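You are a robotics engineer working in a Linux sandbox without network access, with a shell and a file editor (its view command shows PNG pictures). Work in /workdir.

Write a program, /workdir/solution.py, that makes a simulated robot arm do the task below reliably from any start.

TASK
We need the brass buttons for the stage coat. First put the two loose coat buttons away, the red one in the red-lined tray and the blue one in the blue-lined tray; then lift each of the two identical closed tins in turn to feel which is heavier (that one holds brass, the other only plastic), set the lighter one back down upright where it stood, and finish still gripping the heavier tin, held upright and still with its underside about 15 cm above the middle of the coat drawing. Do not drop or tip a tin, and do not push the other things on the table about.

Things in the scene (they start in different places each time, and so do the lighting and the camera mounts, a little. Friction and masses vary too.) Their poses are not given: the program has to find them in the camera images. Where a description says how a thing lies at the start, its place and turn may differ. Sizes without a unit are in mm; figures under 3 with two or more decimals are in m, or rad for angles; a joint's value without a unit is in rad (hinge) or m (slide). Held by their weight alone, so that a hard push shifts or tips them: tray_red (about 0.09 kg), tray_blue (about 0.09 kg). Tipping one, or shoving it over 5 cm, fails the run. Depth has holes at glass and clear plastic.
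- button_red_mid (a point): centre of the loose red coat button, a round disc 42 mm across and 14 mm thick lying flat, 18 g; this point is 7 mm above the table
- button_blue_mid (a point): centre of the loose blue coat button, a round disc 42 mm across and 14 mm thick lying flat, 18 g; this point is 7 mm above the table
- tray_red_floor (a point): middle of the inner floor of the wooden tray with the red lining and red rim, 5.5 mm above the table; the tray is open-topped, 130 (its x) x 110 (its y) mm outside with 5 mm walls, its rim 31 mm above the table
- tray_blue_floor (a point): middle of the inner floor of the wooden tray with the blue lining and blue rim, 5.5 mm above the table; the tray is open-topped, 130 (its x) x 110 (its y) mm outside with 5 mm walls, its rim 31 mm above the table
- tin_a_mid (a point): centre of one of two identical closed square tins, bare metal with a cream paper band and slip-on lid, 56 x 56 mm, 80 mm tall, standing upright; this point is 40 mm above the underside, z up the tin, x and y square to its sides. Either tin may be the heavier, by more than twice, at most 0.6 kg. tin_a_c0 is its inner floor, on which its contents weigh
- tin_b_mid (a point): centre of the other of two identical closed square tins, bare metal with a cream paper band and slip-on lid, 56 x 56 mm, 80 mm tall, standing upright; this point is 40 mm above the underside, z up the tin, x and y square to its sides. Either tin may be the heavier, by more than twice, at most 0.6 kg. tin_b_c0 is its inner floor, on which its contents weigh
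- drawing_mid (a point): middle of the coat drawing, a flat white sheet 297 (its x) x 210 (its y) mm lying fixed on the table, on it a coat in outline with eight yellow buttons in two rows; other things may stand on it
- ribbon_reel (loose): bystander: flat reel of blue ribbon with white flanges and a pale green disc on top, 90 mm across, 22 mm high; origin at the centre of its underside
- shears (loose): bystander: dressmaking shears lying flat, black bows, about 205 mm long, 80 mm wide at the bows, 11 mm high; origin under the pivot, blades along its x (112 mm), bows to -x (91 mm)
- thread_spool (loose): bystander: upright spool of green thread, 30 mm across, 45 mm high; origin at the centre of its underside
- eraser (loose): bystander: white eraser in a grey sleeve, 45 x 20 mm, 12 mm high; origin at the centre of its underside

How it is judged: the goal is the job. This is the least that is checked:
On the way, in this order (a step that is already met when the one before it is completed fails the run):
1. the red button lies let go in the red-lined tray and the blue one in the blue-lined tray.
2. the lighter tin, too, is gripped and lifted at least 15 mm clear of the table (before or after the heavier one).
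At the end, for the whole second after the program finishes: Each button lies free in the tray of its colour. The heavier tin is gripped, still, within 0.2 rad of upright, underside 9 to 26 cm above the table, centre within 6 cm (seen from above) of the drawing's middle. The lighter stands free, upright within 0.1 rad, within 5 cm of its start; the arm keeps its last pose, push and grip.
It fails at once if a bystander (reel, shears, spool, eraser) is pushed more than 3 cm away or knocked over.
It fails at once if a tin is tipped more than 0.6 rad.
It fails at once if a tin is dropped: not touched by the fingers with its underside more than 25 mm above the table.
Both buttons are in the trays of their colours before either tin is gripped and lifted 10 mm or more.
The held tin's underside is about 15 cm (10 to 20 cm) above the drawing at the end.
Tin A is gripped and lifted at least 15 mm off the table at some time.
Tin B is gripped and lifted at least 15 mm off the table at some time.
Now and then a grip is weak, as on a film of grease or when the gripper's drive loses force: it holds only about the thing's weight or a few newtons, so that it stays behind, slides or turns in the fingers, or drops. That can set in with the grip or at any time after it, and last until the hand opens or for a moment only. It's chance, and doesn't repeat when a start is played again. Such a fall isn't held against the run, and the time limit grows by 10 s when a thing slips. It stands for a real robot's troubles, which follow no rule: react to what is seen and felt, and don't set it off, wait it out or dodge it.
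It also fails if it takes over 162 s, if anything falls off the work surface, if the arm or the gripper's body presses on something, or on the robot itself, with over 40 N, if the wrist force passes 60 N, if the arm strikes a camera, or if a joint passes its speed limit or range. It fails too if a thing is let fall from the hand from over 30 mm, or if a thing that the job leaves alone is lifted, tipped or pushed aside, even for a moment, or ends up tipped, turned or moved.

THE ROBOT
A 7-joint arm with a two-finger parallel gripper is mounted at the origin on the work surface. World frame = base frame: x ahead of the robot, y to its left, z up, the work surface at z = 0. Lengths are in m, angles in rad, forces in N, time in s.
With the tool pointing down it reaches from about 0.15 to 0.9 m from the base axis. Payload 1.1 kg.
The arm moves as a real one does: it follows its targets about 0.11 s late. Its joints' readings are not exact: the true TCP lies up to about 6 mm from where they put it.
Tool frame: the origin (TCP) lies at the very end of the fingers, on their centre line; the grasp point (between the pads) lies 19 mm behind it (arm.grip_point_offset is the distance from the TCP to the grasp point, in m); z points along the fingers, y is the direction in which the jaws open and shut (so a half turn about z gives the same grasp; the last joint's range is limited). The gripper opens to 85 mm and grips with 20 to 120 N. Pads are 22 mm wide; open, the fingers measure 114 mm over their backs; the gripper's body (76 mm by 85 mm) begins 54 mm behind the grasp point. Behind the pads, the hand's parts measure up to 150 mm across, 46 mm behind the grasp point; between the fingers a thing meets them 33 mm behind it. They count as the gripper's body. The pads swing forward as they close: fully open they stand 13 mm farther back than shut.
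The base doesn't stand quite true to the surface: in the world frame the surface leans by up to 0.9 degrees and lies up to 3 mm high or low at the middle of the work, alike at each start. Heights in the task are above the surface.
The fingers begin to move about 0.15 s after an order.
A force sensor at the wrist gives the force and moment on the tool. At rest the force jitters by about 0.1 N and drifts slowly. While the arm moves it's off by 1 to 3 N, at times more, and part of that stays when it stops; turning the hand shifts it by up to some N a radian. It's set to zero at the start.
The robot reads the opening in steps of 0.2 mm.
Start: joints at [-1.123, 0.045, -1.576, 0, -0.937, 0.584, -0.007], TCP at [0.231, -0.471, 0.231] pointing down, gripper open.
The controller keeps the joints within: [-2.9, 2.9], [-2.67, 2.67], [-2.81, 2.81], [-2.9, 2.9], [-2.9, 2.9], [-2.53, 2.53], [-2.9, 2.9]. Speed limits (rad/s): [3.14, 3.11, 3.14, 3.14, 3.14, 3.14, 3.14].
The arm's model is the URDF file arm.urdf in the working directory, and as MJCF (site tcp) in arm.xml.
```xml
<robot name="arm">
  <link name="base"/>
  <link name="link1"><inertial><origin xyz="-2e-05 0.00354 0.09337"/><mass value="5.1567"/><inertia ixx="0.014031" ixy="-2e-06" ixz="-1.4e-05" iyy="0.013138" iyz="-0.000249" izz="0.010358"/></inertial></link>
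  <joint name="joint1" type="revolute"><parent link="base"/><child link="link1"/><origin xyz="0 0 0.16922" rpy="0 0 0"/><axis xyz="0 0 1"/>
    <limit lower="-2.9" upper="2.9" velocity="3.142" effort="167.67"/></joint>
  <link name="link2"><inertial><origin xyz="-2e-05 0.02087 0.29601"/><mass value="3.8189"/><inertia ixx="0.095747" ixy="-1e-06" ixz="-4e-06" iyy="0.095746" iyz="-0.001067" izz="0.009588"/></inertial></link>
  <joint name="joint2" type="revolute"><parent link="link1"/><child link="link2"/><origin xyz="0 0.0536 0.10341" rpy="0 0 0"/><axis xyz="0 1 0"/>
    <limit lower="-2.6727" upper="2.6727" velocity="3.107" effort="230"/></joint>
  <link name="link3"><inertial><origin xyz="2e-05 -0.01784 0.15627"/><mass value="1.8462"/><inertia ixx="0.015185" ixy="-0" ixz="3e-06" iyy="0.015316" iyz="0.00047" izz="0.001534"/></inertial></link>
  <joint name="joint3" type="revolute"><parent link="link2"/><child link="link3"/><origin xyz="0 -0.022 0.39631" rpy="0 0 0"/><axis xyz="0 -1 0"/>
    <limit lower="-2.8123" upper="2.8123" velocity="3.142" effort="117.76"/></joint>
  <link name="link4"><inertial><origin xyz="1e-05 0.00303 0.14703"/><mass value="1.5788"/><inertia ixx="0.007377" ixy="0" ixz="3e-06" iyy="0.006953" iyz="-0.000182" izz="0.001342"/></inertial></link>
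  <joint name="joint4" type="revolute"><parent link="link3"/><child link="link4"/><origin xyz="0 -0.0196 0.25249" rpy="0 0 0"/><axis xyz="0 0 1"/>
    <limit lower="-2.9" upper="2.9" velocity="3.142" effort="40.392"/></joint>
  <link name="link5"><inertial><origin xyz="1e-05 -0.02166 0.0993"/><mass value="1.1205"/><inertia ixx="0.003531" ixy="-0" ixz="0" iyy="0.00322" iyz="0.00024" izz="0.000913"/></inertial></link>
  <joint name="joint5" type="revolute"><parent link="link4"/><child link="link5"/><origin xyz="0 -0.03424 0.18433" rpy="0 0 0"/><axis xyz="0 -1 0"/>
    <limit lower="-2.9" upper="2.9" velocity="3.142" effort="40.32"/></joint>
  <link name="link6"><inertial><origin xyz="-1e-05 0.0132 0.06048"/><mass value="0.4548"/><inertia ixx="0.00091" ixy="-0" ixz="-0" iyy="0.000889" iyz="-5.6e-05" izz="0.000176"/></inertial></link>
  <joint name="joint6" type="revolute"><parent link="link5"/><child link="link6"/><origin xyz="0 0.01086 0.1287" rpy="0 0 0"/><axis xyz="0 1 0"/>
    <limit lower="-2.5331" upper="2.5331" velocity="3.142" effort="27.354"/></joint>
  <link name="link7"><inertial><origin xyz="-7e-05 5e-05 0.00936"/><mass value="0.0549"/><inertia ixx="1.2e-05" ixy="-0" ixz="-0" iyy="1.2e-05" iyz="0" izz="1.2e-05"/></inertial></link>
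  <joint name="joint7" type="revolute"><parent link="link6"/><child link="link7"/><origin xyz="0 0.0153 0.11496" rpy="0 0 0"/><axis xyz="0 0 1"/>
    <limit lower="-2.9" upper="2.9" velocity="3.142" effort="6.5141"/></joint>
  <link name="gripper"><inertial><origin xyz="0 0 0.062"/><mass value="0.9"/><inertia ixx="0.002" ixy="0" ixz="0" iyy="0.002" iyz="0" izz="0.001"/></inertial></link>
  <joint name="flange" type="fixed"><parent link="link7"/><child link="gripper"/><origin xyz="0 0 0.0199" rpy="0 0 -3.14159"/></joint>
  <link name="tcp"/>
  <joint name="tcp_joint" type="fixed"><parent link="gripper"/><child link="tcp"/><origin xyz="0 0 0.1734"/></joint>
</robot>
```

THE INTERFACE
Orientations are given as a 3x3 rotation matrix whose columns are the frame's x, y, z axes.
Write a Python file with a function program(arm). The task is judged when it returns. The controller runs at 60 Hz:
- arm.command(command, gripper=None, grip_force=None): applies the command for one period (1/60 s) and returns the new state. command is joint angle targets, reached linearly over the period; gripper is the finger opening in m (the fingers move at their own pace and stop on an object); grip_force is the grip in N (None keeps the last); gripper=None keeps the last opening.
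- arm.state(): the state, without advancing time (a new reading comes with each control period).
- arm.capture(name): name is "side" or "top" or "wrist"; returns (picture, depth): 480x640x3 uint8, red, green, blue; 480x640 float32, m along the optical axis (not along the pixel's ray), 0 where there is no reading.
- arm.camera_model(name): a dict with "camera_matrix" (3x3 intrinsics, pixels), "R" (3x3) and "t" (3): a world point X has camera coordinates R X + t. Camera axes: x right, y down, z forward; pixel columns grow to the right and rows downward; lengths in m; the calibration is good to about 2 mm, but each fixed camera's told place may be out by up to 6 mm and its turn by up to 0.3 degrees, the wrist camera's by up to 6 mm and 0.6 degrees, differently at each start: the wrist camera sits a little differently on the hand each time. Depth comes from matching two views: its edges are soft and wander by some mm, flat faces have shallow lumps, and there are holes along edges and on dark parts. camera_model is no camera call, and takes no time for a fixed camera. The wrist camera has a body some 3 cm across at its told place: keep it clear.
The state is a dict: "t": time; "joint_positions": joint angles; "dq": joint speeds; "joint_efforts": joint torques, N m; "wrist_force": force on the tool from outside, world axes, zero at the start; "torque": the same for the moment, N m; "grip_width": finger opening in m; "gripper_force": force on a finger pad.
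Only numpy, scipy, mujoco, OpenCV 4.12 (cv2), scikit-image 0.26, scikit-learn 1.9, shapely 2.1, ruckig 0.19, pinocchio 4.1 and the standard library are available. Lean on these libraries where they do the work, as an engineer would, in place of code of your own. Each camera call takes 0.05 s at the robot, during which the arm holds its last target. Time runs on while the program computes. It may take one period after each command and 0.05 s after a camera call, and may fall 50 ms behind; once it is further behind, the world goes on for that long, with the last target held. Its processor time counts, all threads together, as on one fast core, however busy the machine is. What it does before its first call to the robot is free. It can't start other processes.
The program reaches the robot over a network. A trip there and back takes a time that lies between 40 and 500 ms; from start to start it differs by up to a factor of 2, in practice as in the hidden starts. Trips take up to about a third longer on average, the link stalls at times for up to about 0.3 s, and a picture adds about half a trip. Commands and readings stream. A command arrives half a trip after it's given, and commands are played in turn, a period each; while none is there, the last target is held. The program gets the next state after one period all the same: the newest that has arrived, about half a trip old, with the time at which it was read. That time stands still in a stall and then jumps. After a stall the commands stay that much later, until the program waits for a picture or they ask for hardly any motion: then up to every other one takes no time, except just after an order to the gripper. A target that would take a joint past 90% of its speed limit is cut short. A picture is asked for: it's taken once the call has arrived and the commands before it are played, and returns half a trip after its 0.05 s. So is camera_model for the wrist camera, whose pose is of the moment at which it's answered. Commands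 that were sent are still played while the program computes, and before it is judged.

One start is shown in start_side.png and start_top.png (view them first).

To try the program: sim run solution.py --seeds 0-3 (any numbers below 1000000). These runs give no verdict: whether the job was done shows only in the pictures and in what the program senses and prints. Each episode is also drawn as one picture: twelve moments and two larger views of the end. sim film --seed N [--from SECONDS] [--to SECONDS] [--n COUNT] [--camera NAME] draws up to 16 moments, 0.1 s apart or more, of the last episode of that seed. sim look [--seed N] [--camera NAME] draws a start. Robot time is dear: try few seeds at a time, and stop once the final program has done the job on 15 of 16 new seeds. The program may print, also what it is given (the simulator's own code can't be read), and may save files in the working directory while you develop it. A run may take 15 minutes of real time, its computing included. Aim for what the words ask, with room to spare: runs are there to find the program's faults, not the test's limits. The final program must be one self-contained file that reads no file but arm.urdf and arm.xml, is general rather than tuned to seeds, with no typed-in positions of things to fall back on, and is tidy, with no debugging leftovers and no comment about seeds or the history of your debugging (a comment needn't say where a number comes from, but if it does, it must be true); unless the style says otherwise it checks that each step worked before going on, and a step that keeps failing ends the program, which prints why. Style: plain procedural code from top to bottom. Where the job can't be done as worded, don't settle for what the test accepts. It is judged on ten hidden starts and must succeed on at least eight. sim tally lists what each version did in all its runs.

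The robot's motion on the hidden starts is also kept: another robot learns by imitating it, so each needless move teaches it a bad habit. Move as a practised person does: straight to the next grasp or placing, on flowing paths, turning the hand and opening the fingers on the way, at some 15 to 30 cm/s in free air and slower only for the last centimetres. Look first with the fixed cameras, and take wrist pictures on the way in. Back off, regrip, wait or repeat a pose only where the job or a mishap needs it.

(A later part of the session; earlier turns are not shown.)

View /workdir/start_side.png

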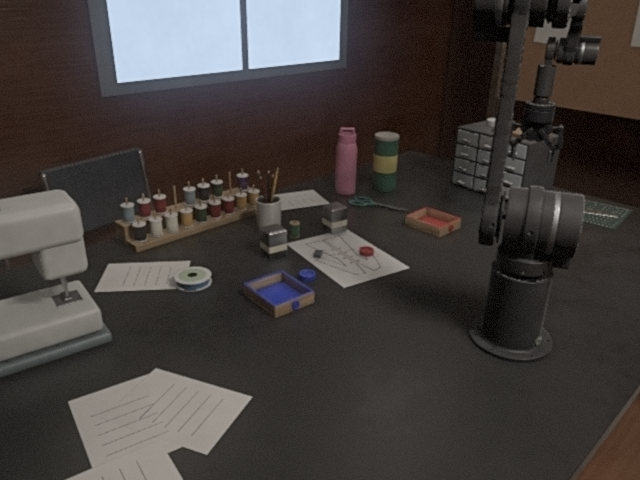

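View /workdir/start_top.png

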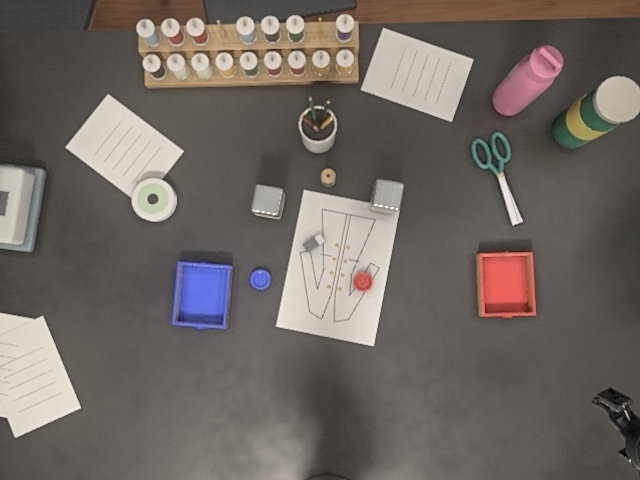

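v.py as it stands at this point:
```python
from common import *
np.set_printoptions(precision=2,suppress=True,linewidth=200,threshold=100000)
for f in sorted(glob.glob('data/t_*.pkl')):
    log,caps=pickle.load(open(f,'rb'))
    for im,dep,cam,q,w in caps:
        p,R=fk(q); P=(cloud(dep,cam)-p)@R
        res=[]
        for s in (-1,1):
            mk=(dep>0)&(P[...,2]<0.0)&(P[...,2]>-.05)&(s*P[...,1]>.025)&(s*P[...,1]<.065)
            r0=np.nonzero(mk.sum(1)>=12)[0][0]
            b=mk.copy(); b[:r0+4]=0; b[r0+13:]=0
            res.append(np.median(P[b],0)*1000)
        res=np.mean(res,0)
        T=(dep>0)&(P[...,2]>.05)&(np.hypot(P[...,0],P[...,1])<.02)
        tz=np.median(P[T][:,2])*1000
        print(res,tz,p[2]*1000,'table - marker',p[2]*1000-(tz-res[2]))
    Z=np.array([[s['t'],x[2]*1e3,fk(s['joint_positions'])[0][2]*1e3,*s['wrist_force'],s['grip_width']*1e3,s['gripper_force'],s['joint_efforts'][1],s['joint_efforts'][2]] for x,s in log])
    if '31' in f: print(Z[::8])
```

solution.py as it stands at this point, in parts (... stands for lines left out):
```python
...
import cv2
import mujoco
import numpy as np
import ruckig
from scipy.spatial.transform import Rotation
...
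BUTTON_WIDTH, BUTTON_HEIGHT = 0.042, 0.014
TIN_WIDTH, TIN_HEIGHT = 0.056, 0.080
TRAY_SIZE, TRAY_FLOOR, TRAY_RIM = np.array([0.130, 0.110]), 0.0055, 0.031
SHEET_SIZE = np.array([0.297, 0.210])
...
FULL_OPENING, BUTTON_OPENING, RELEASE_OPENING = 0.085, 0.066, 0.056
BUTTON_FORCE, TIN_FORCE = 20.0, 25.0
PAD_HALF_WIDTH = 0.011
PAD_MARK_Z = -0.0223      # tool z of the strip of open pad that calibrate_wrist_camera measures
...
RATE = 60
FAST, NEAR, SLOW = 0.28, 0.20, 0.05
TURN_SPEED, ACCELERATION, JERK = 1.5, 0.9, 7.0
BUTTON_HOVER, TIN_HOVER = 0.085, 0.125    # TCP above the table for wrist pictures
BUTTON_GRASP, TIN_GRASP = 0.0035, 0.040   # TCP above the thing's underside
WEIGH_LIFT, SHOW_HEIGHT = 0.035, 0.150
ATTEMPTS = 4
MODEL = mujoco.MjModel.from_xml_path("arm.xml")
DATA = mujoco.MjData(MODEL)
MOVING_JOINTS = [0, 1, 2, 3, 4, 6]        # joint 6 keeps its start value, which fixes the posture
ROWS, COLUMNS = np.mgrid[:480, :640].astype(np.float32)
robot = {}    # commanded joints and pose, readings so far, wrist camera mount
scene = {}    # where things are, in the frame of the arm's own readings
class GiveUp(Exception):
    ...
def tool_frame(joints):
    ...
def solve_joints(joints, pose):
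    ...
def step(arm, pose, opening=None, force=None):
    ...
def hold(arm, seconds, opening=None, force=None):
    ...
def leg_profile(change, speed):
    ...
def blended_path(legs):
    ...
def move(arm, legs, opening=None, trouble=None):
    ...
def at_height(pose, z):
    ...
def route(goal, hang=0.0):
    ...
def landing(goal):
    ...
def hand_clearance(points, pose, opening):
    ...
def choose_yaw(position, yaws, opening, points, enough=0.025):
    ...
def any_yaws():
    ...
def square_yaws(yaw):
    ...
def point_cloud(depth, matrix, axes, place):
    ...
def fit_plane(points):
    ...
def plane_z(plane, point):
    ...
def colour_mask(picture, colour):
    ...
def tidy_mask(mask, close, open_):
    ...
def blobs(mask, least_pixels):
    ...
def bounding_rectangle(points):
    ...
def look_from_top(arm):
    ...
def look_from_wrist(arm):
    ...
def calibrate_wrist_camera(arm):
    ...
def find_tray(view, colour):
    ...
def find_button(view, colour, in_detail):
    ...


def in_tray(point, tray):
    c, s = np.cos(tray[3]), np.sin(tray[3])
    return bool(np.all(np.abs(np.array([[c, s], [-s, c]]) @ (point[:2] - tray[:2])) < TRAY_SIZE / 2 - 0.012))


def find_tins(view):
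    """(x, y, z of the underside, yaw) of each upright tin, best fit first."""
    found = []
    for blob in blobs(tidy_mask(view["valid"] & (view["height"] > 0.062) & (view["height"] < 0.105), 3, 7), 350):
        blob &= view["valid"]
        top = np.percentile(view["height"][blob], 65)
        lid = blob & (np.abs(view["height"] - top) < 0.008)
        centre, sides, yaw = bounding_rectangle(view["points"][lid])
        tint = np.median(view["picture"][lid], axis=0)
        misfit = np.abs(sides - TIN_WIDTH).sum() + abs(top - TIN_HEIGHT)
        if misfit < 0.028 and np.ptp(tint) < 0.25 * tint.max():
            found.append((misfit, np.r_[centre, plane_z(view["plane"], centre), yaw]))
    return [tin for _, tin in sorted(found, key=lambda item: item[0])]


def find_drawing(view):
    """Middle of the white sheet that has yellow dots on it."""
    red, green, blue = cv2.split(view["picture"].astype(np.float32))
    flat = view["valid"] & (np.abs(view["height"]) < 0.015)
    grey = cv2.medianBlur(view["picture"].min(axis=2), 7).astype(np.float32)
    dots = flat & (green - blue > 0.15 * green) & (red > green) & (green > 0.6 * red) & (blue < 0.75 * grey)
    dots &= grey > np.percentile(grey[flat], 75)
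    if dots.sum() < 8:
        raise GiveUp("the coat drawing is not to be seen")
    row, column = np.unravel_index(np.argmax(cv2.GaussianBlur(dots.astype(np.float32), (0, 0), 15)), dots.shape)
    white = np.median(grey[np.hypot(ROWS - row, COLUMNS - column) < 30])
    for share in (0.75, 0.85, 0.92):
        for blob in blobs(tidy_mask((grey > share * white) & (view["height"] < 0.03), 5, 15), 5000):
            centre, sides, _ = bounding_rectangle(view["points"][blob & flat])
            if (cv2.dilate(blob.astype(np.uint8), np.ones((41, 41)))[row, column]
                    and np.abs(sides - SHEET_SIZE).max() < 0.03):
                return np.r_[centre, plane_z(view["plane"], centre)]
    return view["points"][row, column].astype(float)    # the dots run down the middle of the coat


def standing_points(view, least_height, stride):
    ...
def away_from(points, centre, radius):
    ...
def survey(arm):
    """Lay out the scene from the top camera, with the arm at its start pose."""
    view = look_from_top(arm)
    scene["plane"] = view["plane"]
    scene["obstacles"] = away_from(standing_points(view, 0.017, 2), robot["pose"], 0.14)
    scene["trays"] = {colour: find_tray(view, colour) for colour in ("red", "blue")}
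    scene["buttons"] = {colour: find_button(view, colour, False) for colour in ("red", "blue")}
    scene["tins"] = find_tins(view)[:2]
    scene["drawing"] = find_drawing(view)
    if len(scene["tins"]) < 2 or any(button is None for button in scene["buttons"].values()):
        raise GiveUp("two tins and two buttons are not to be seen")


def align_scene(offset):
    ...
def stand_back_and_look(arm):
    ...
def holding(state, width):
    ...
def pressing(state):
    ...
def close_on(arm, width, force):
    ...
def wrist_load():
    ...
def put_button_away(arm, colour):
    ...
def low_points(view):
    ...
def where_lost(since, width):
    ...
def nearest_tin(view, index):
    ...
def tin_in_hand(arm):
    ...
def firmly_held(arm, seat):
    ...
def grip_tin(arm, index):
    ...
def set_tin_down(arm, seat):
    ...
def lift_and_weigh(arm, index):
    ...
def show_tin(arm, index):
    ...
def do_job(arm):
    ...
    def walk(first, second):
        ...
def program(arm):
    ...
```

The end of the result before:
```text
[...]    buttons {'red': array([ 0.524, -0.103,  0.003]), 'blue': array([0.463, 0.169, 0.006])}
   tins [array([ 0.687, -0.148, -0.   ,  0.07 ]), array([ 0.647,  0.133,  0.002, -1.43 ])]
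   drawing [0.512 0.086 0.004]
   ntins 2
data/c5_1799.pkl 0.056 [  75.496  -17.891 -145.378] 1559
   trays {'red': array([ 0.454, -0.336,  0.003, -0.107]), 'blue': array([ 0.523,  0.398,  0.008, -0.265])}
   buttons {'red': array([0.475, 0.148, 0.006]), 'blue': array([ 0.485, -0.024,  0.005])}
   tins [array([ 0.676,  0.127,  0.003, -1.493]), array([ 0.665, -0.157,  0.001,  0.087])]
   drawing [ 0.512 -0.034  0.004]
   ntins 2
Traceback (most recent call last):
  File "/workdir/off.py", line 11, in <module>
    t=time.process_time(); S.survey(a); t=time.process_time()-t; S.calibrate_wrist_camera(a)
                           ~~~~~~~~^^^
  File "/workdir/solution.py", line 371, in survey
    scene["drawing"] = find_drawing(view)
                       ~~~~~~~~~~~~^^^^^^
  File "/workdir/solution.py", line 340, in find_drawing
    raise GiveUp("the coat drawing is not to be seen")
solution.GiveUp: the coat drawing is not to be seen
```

```bash
cd /workdir; cat > cap2.py <<'E'
import pickle, os
def program(arm):
    d={'top':(*arm.capture('top'),arm.camera_model('top'))}
    pickle.dump(d,open(f'data/d_{os.getpid()}.pkl','wb'))
E
sim run cap2.py --seeds 8-31 >/dev/null; cat > v.py <<'E'
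import solution as S, pickle, glob, numpy as np, cv2
np.set_printoptions(precision=3,suppress=True,linewidth=200)
class Fake:
    def __init__(s,d): s.d=d
    def capture(s,n): return s.d[n][:2]
    def camera_model(s,n): return s.d[n][2]
out=[]
for f in sorted(glob.glob('data/[cd]*.pkl')):
    a=Fake(pickle.load(open(f,'rb'))); S.scene['top_offset']=np.zeros(3)
    v=S.look_from_top(a); out.append(v['picture'][100:370,190:450,::-1])
    T=S.find_tins(v); print(f,np.array(T)[:,:2].ravel())
cv2.imwrite('m.png',np.vstack([np.hstack(out[i:i+8]) for i in range(0,32,8)]))
E
python v.py
```

View /workdir/m.png

```text
data/c0_1290.pkl [ 0.692 -0.108  0.653  0.141  0.827 -0.009]
data/c1_1292.pkl [ 0.626 -0.148  0.617  0.171]
data/c2_1289.pkl [ 0.647  0.071  0.634 -0.2    0.825 -0.08 ]
data/c3_1288.pkl [ 0.674 -0.137  0.651  0.134]
data/c4_1796.pkl [ 0.687 -0.148  0.647  0.133]
data/c5_1799.pkl [ 0.676  0.127  0.665 -0.157]
data/c6_1802.pkl [ 0.659  0.227  0.583 -0.176]
data/c7_1805.pkl [ 0.588 -0.15   0.668  0.144]
data/d_4587.pkl [ 0.626 -0.197  0.613  0.135  0.824 -0.034]
data/d_4588.pkl [ 0.617 -0.172  0.612  0.153]
data/d_4589.pkl [ 0.621  0.089  0.689 -0.146]
data/d_4590.pkl [ 0.669 -0.069  0.685  0.12   0.817  0.025]
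data/d_4751.pkl [ 0.628  0.171  0.658 -0.057  0.829  0.044]
data/d_4754.pkl [ 0.707 -0.095  0.606  0.166  0.837  0.024]
data/d_4757.pkl [ 0.618  0.177  0.612 -0.183]
data/d_4760.pkl [0.575 0.166]
data/d_4916.pkl [ 0.697  0.096  0.648 -0.176  0.821  0.034]
data/d_4919.pkl [ 0.622  0.089  0.642 -0.132  0.814 -0.021]
data/d_4922.pkl [ 0.621  0.181  0.577 -0.094  0.828  0.008]
data/d_4925.pkl [ 0.65  -0.109  0.685  0.14 ]
data/d_5081.pkl [ 0.636 -0.118  0.595  0.159]
data/d_5084.pkl [ 0.672 -0.102  0.581  0.231]
data/d_5087.pkl [ 0.652 -0.154  0.596  0.156]
data/d_5090.pkl [ 0.633 -0.125  0.679  0.176]
data/d_5246.pkl [ 0.663  0.166  0.637 -0.097  0.808  0.054]
data/d_5249.pkl [ 0.639  0.157  0.791 -0.002  0.568 -0.139]
data/d_5252.pkl [ 0.598 -0.131  0.625  0.125]
data/d_5255.pkl [ 0.603  0.178  0.641 -0.198]
data/d_5410.pkl [ 0.686 -0.12   0.651  0.216  0.807  0.053]
data/d_5413.pkl [ 0.658 -0.13   0.611  0.12   0.821  0.065]
data/d_5416.pkl [ 0.675  0.208  0.667 -0.137]
data/d_5419.pkl [ 0.695 -0.136  0.606  0.126  0.808  0.013]
```

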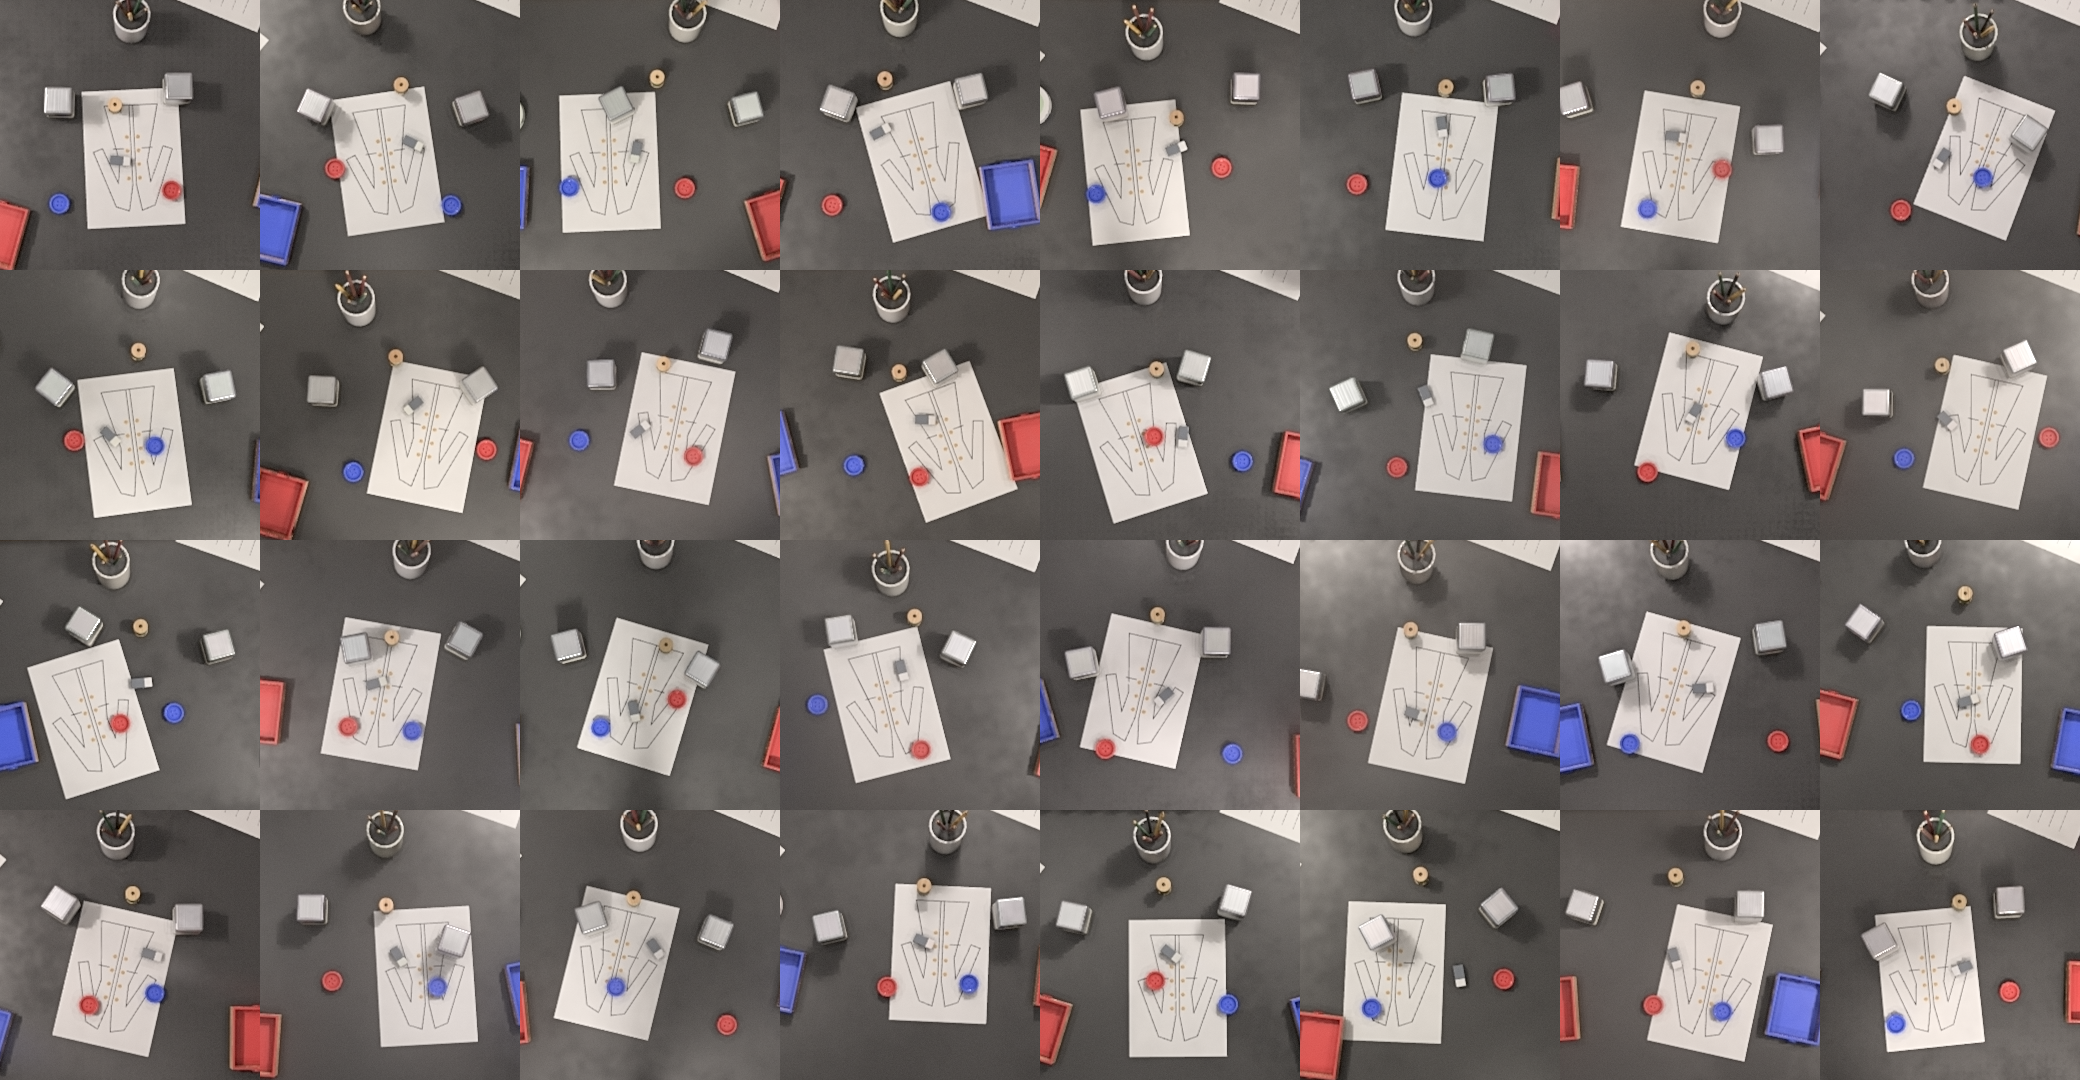

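```bash
cd /workdir; cat > v.py <<'E'
import solution as S, pickle, glob, numpy as np, cv2
np.set_printoptions(precision=3,suppress=True,linewidth=200)
class Fake:
    def __init__(s,d): s.d=d
    def capture(s,n): return s.d[n][:2]
    def camera_model(s,n): return s.d[n][2]
out=[]
for f in ['d_4760','d_5249','c6_1802','d_4925']:
    a=Fake(pickle.load(open('data/'+f+'.pkl','rb'))); S.scene['top_offset']=np.zeros(3)
    v=S.look_from_top(a)
    col=cv2.applyColorMap(np.clip((v['height']+.01)/.14*255,0,255).astype('u1'),cv2.COLORMAP_TURBO); col[~v['valid']]=0
    out.append(cv2.resize(np.vstack([v['picture'][80:300,190:450,::-1],col[80:300,190:450]]),None,fx=2,fy=2,interpolation=0))
    if f=='c6_1802': print(v['picture'][240:262,315:322].reshape(22,-1))
cv2.imwrite('m.png',np.hstack(out))
E
python v.py
```

View /workdir/m.png

```text
[[200 191 184 151 143 136 143 135 128 202 194 187 211 203 196 209 200 193 207 199 192]
 [199 190 183 158 150 143 155 146 139 205 196 189 208 199 192 208 198 191 207 198 191]
 [194 186 179 166 158 150 170 160 152 211 201 193 212 201 192 210 199 190 209 199 190]
 [183 174 167 158 149 141 193 183 173 216 204 193 215 202 190 215 202 190 213 200 189]
 [185 175 168 155 144 135 206 193 182 209 195 180 197 181 165 198 182 166 205 190 176]
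 [186 177 169 154 143 133 208 194 180 189 172 155 168 149 130 175 156 137 191 174 157]
 [184 174 166 161 150 139 209 195 181 185 167 149 175 156 135 175 156 135 185 167 149]
 [182 173 165 167 156 146 215 202 189 201 184 168 183 165 146 187 168 149 198 182 165]
 [177 168 161 173 163 154 217 205 194 214 199 185 204 189 173 206 190 174 210 196 182]
 [170 161 154 196 186 178 217 207 198 216 204 194 219 206 194 217 204 192 215 203 192]
 [160 152 145 207 199 192 218 208 201 217 207 198 215 204 195 216 205 196 215 205 196]
 [154 146 140 213 204 197 216 208 200 216 207 199 215 206 198 213 204 196 214 204 197]
 [159 151 145 217 209 202 216 208 201 214 205 198 214 206 198 213 205 197 213 204 197]
 [169 161 154 217 209 202 216 208 201 215 207 200 214 206 199 213 204 197 213 205 198]
 [176 168 161 217 209 202 216 208 200 216 207 200 215 206 199 214 206 199 214 205 198]
 [197 189 181 216 207 199 217 207 199 217 208 199 215 206 198 215 207 199 212 203 196]
 [211 201 192 218 208 198 218 208 197 219 209 198 217 207 197 216 206 198 216 207 199]
 [216 205 194 220 207 195 216 202 189 218 205 192 220 208 196 216 205 195 205 196 187]
 [220 206 193 208 192 176 198 182 164 201 185 168 213 199 184 215 203 192 192 182 173]
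 [214 199 185 183 165 147 178 159 138 179 160 141 195 179 162 218 205 192 207 197 187]
 [214 199 184 188 170 152 181 161 141 181 163 143 196 180 163 222 208 195 217 207 196]
 [219 205 192 210 194 177 203 186 167 200 183 165 210 195 180 218 206 193 216 206 196]]
```

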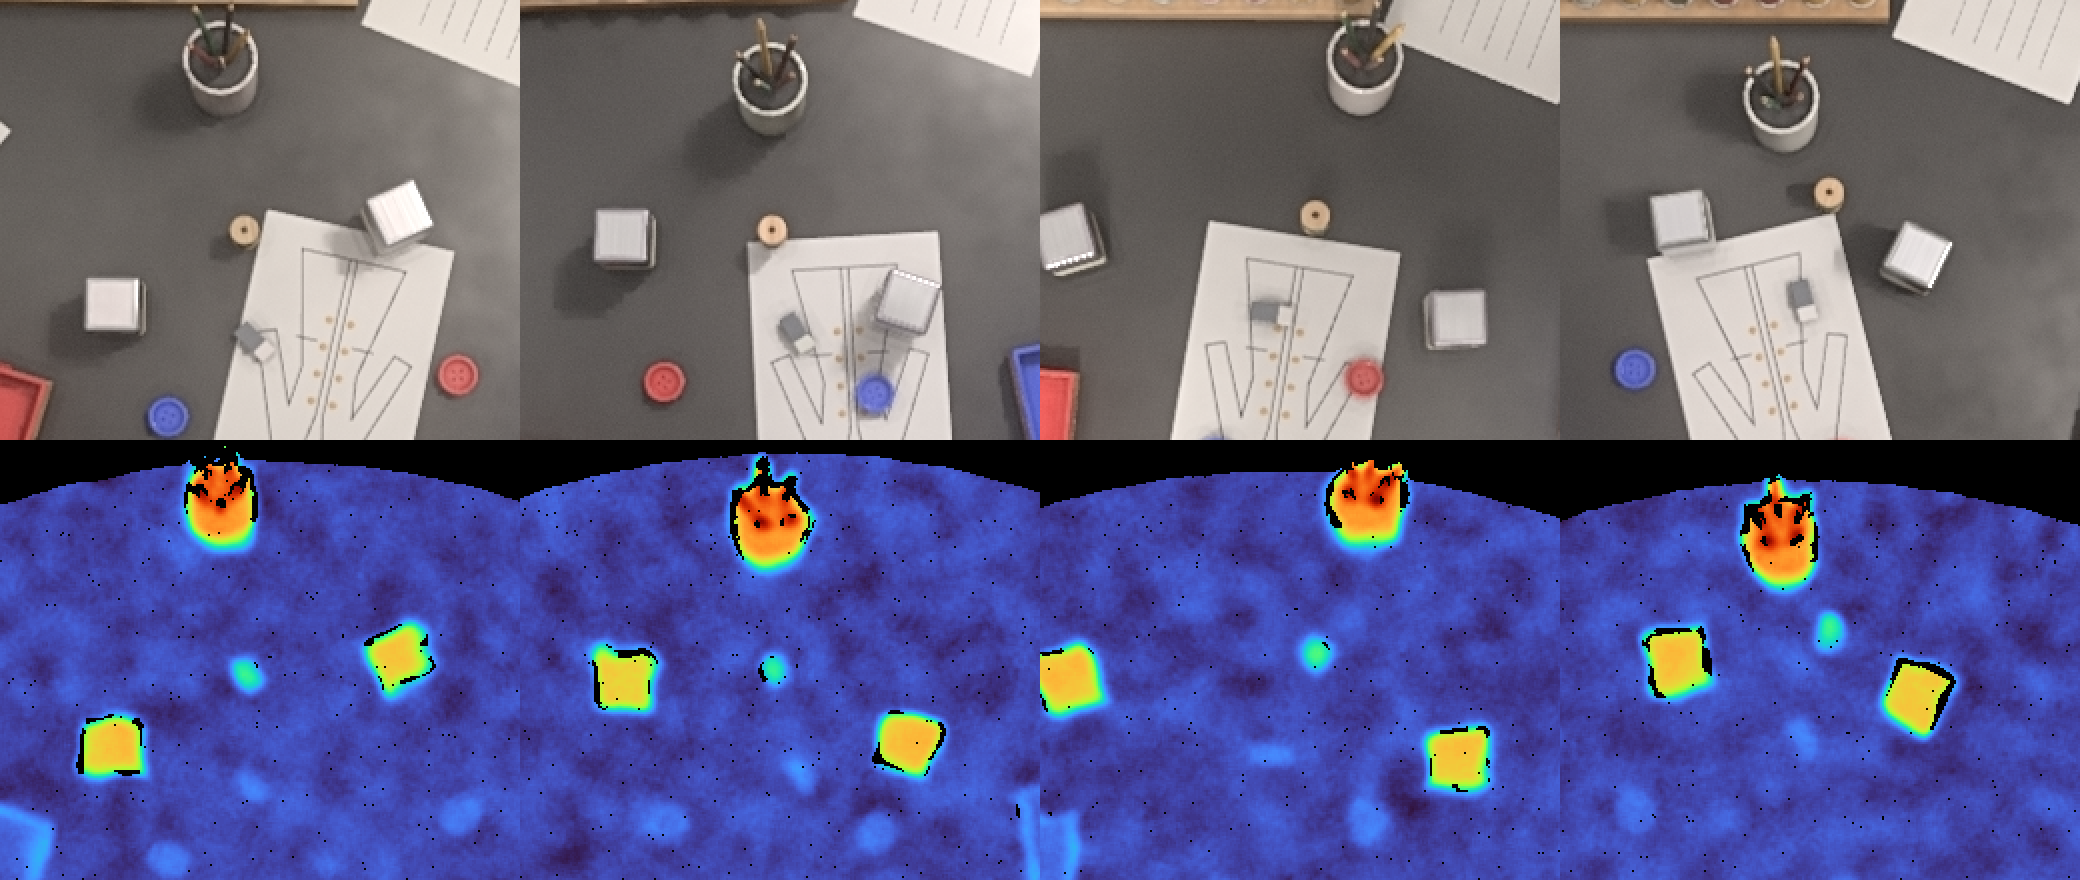

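```bash
cd /workdir; cat > ed.py <<'E'
import re,sys
def sub(a,b,f='solution.py'):
    s=open(f).read(); assert s.count(a)==1,(s.count(a),a); open(f,'w').write(s.replace(a,b))
def func(name,new,f='solution.py'):
    s=open(f).read(); m=re.search(r'^def '+name+r'\(.*?(?=\n\n\n|\Z)',s,re.S|re.M); assert m,name
    open(f,'w').write(s[:m.start()]+new.strip('\n')+s[m.end():])
E
cat > e1.py <<'E'
from ed import *
func('find_tins','''
def find_tins(view):
    """(x, y, z of the underside, yaw) of each upright tin, best fit first."""
    found = []
    for blob in blobs(tidy_mask(view["valid"] & (view["height"] > 0.055) & (view["height"] < 0.105), 3, 7), 350):
        blob &= view["valid"]
        top = np.percentile(view["height"][blob], 90)
        lid = blob & (view["height"] > top - 0.018)
        centre, sides, yaw = bounding_rectangle(view["points"][lid])
        tint = np.median(view["picture"][lid], axis=0)
        misfit = np.abs(sides - TIN_WIDTH).sum() + 2 * abs(top - TIN_HEIGHT)
        if misfit < 0.04 and abs(top - TIN_HEIGHT) < 0.012 and np.ptp(tint) < 0.25 * tint.max():
            found.append((misfit, np.r_[centre, plane_z(view["plane"], centre), yaw]))
            print("DBG", centre, sides, top, misfit)
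    return [tin for _, tin in sorted(found, key=lambda item: item[0])]
''')
sub('''    red, green, blue = cv2.split(view["picture"].astype(np.float32))
    flat = view["valid"] & (np.abs(view["height"]) < 0.015)
    grey = cv2.medianBlur(view["picture"].min(axis=2), 7).astype(np.float32)
    dots = flat & (green - blue > 0.15 * green) & (red > green) & (green > 0.6 * red) & (blue < 0.75 * grey)
    dots &= grey > np.percentile(grey[flat], 75)
''','''    flat = view["valid"] & (np.abs(view["height"]) < 0.015)
    ground = cv2.medianBlur(view["picture"], 11).astype(np.float32)
    red, green, blue = cv2.split(view["picture"] / np.maximum(ground, 1))
    grey = cv2.medianBlur(view["picture"].min(axis=2), 7)
    dots = flat & (red - blue > 0.08) & (green - blue > 0.4 * (red - blue)) & (blue < 0.85)
    dots &= (grey > np.percentile(grey[flat], 75)) & (ground.min(axis=2) > 0.8 * ground.max(axis=2))
''')
sub('standing_points(view, 0.017, 2)','standing_points(view, 0.009, 2)')
E
python e1.py; cat > off.py <<'E'
import solution as S, pickle, glob, numpy as np, time, cv2
np.set_printoptions(precision=3,suppress=True,linewidth=200)
class Fake:
    def __init__(s,d): s.d=d
    def capture(s,n): return s.d[n][:2]
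    def camera_model(s,n): return s.d[n][2]
out=[]
for f in sorted(glob.glob('data/[cd]*.pkl')):
    a=Fake(pickle.load(open(f,'rb')))
    S.robot['pose']=np.array([.231,-.471,.23,-1.1]); S.scene['top_offset']=np.zeros(3)
    print(f); S.survey(a)
    im,_,c=a.d['top']; im=im[...,::-1].copy()
    def px(p):
        u=c['camera_matrix']@(c['R']@p[:3]+c['t']); return tuple((u[:2]/u[2]).round().astype(int).tolist())
    def rect(t,sx,sy,h,col):
        C,N=np.cos(t[3]),np.sin(t[3])
        cv2.polylines(im,[np.array([px(t[:3]+[C*i*sx/2-N*j*sy/2,N*i*sx/2+C*j*sy/2,h]) for i,j in((1,1),(1,-1),(-1,-1),(-1,1))])],True,col)
    for p in S.scene['obstacles']:
        u=px(p); im[min(max(u[1],0),479),min(max(u[0],0),639)]=(255,0,255)
    for t in S.scene['trays'].values(): rect(t,.13,.11,.031,(0,255,0))
    for t in S.scene['tins']: rect(t,.056,.056,.08,(0,255,0))
    for b in S.scene['buttons'].values(): cv2.circle(im,px(b+[0,0,.014]),10,(0,255,0))
    cv2.drawMarker(im,px(S.scene['drawing']),(0,160,0))
    out.append(im[130:380,100:560])
cv2.imwrite('m.png',np.vstack([np.hstack(out[i:i+4]) for i in range(0,32,4)]))
E
python off.py
```

View /workdir/m.png

```text
data/c0_1290.pkl
DBG [ 0.692 -0.108] [0.057 0.055] 0.07993213377220731 0.0012518899873236594
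DBG [0.656 0.141] [0.056 0.055] 0.08157148680308918 0.004677740757057264
data/c1_1292.pkl
DBG [ 0.626 -0.149] [0.055 0.055] 0.0806380263263075 0.0029945127356228035
DBG [0.616 0.171] [0.053 0.048] 0.08318368169261595 0.017902717999489705
data/c2_1289.pkl
DBG [0.648 0.071] [0.064 0.049] 0.07975395192061363 0.01527478429964188
DBG [ 0.633 -0.201] [0.052 0.049] 0.08062574925905759 0.012257872877246036
data/c3_1288.pkl
DBG [ 0.676 -0.138] [0.06  0.056] 0.0814514313295885 0.007675079456051996
DBG [0.652 0.135] [0.055 0.052] 0.0818713494255495 0.008364856901636096
data/c4_1796.pkl
DBG [ 0.689 -0.148] [0.06  0.055] 0.07927657259213237 0.006255254016174709
DBG [0.649 0.133] [0.055 0.052] 0.07967656425639177 0.006200265804843411
data/c5_1799.pkl
DBG [0.678 0.127] [0.058 0.057] 0.07993693374914189 0.0026996760503002065
DBG [ 0.667 -0.157] [0.061 0.055] 0.08041314672567133 0.007219283563647351
data/c6_1802.pkl
DBG [0.659 0.229] [0.061 0.054] 0.08363258620548725 0.013319890428552618
DBG [ 0.584 -0.177] [0.054 0.053] 0.08205397995188399 0.008691448368123439
data/c7_1805.pkl
DBG [0.669 0.143] [0.061 0.052] 0.08122677378405178 0.01156112584569146
DBG [ 0.588 -0.151] [0.057 0.055] 0.08175142948349959 0.005525853962116363
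data/d_4587.pkl
DBG [0.612 0.135] [0.055 0.05 ] 0.08012157660767437 0.007029896379411239
DBG [ 0.626 -0.199] [0.061 0.055] 0.08213043762854892 0.010463450940691586
data/d_4588.pkl
DBG [ 0.619 -0.174] [0.054 0.053] 0.08361873617784404 0.011536197483861914
DBG [0.613 0.154] [0.053 0.048] 0.08128488517039734 0.013263511185521236
data/d_4589.pkl
DBG [ 0.691 -0.147] [0.058 0.048] 0.08013758478772848 0.009846012318376875
DBG [0.622 0.088] [0.059 0.055] 0.07835933432485999 0.0073254216212761195
data/d_4590.pkl
DBG [0.686 0.119] [0.057 0.044] 0.08265976113311582 0.018001983051143748
DBG [ 0.671 -0.069] [0.059 0.05 ] 0.07978388414509331 0.009441318318700105
data/d_4751.pkl
DBG [ 0.659 -0.057] [0.054 0.046] 0.08096813295326138 0.014454702338407531
DBG [0.628 0.173] [0.06  0.052] 0.07848114601680498 0.01111708800179044
data/d_4754.pkl
DBG [ 0.707 -0.098] [0.059 0.055] 0.08486778038343362 0.013956500403097712
DBG [0.607 0.169] [0.053 0.049] 0.08176633413334602 0.012803645286955719
data/d_4757.pkl
DBG [0.618 0.178] [0.058 0.057] 0.08199333901062503 0.007153635876474655
DBG [ 0.613 -0.184] [0.051 0.049] 0.07965844087828514 0.012715997119162152
data/d_4760.pkl
DBG [ 0.672 -0.129] [0.05  0.045] 0.08091106667311881 0.019140420241989586
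DBG [0.575 0.168] [0.054 0.05 ] 0.08273192434181187 0.013642155263213579
data/d_4916.pkl
DBG [0.699 0.097] [0.064 0.059] 0.07995338383683057 0.011187588863204097
DBG [ 0.648 -0.178] [0.06  0.055] 0.08140726226348939 0.00788473021545534
data/d_4919.pkl
DBG [ 0.644 -0.132] [0.056 0.051] 0.08009050398853666 0.005278977032249103
DBG [0.623 0.089] [0.057 0.056] 0.07933440570257592 0.002350666439086435
data/d_4922.pkl
DBG [0.622 0.182] [0.056 0.055] 0.0805713569840128 0.002017111245857628
DBG [ 0.577 -0.095] [0.056 0.053] 0.08074379930882493 0.00510149784860689
data/d_4925.pkl
DBG [0.686 0.138] [0.058 0.053] 0.08303783195661363 0.01148860107753389
DBG [ 0.651 -0.109] [0.06  0.054] 0.08029548900536078 0.006607838972635623
data/d_5081.pkl
DBG [ 0.637 -0.118] [0.056 0.051] 0.08095672794360505 0.007445705337893689
DBG [0.596 0.16 ] [0.054 0.05 ] 0.08235776422929203 0.012678739518154375
data/d_5084.pkl
DBG [ 0.671 -0.103] [0.059 0.05 ] 0.08406044429158953 0.017958012454028664
DBG [0.582 0.232] [0.054 0.048] 0.08273264309260973 0.015551181723549544
data/d_5087.pkl
DBG [ 0.652 -0.155] [0.062 0.054] 0.08112501286104547 0.010791373225753041
DBG [0.597 0.157] [0.054 0.053] 0.08142683337960181 0.007762033916186045
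data/d_5090.pkl
DBG [0.678 0.176] [0.055 0.048] 0.08169308648380842 0.01190213366097622
DBG [ 0.636 -0.126] [0.057 0.057] 0.08306741717843823 0.008143692083927227
data/d_5246.pkl
DBG [0.664 0.167] [0.06  0.054] 0.08348289615043793 0.012358984592135615
DBG [ 0.638 -0.096] [0.057 0.049] 0.08163257245059063 0.010763676242734
data/d_5249.pkl
DBG [0.64  0.157] [0.056 0.053] 0.07843589891821477 0.006151353561275538
DBG [ 0.567 -0.141] [0.057 0.052] 0.0841649399945774 0.013333851089008315
data/d_5252.pkl
DBG [0.625 0.126] [0.051 0.046] 0.08080815408796051 0.0166585902804132
DBG [ 0.599 -0.133] [0.055 0.054] 0.08149679592457582 0.005622639242950457
data/d_5255.pkl
DBG [0.624 0.637] [0.085 0.053] 0.08133027604408534 0.035211802545934354
DBG [ 0.642 -0.199] [0.057 0.055] 0.08225010043116174 0.006382475490009018
DBG [0.602 0.178] [0.057 0.054] 0.07892090636401025 0.005411216141608402
data/d_5410.pkl
DBG [ 0.686 -0.119] [0.058 0.057] 0.08022345177439442 0.0034259799342868935
DBG [0.65  0.218] [0.055 0.054] 0.08224993831726224 0.007947603837893613
data/d_5413.pkl
DBG [ 0.658 -0.129] [0.058 0.052] 0.0814520605553797 0.008440738389812116
DBG [0.612 0.122] [0.056 0.054] 0.08210880294899948 0.006493122408008735
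data/d_5416.pkl
DBG [0.675 0.208] [0.062 0.059] 0.07945660350975323 0.010125073467554098
DBG [ 0.668 -0.136] [0.056 0.053] 0.08243098380135716 0.008237677136405719
data/d_5419.pkl
DBG [ 0.696 -0.136] [0.06  0.053] 0.08335354751983551 0.013352480781858515
DBG [0.607 0.126] [0.052 0.051] 0.08220130789772605 0.013230496654827097
```

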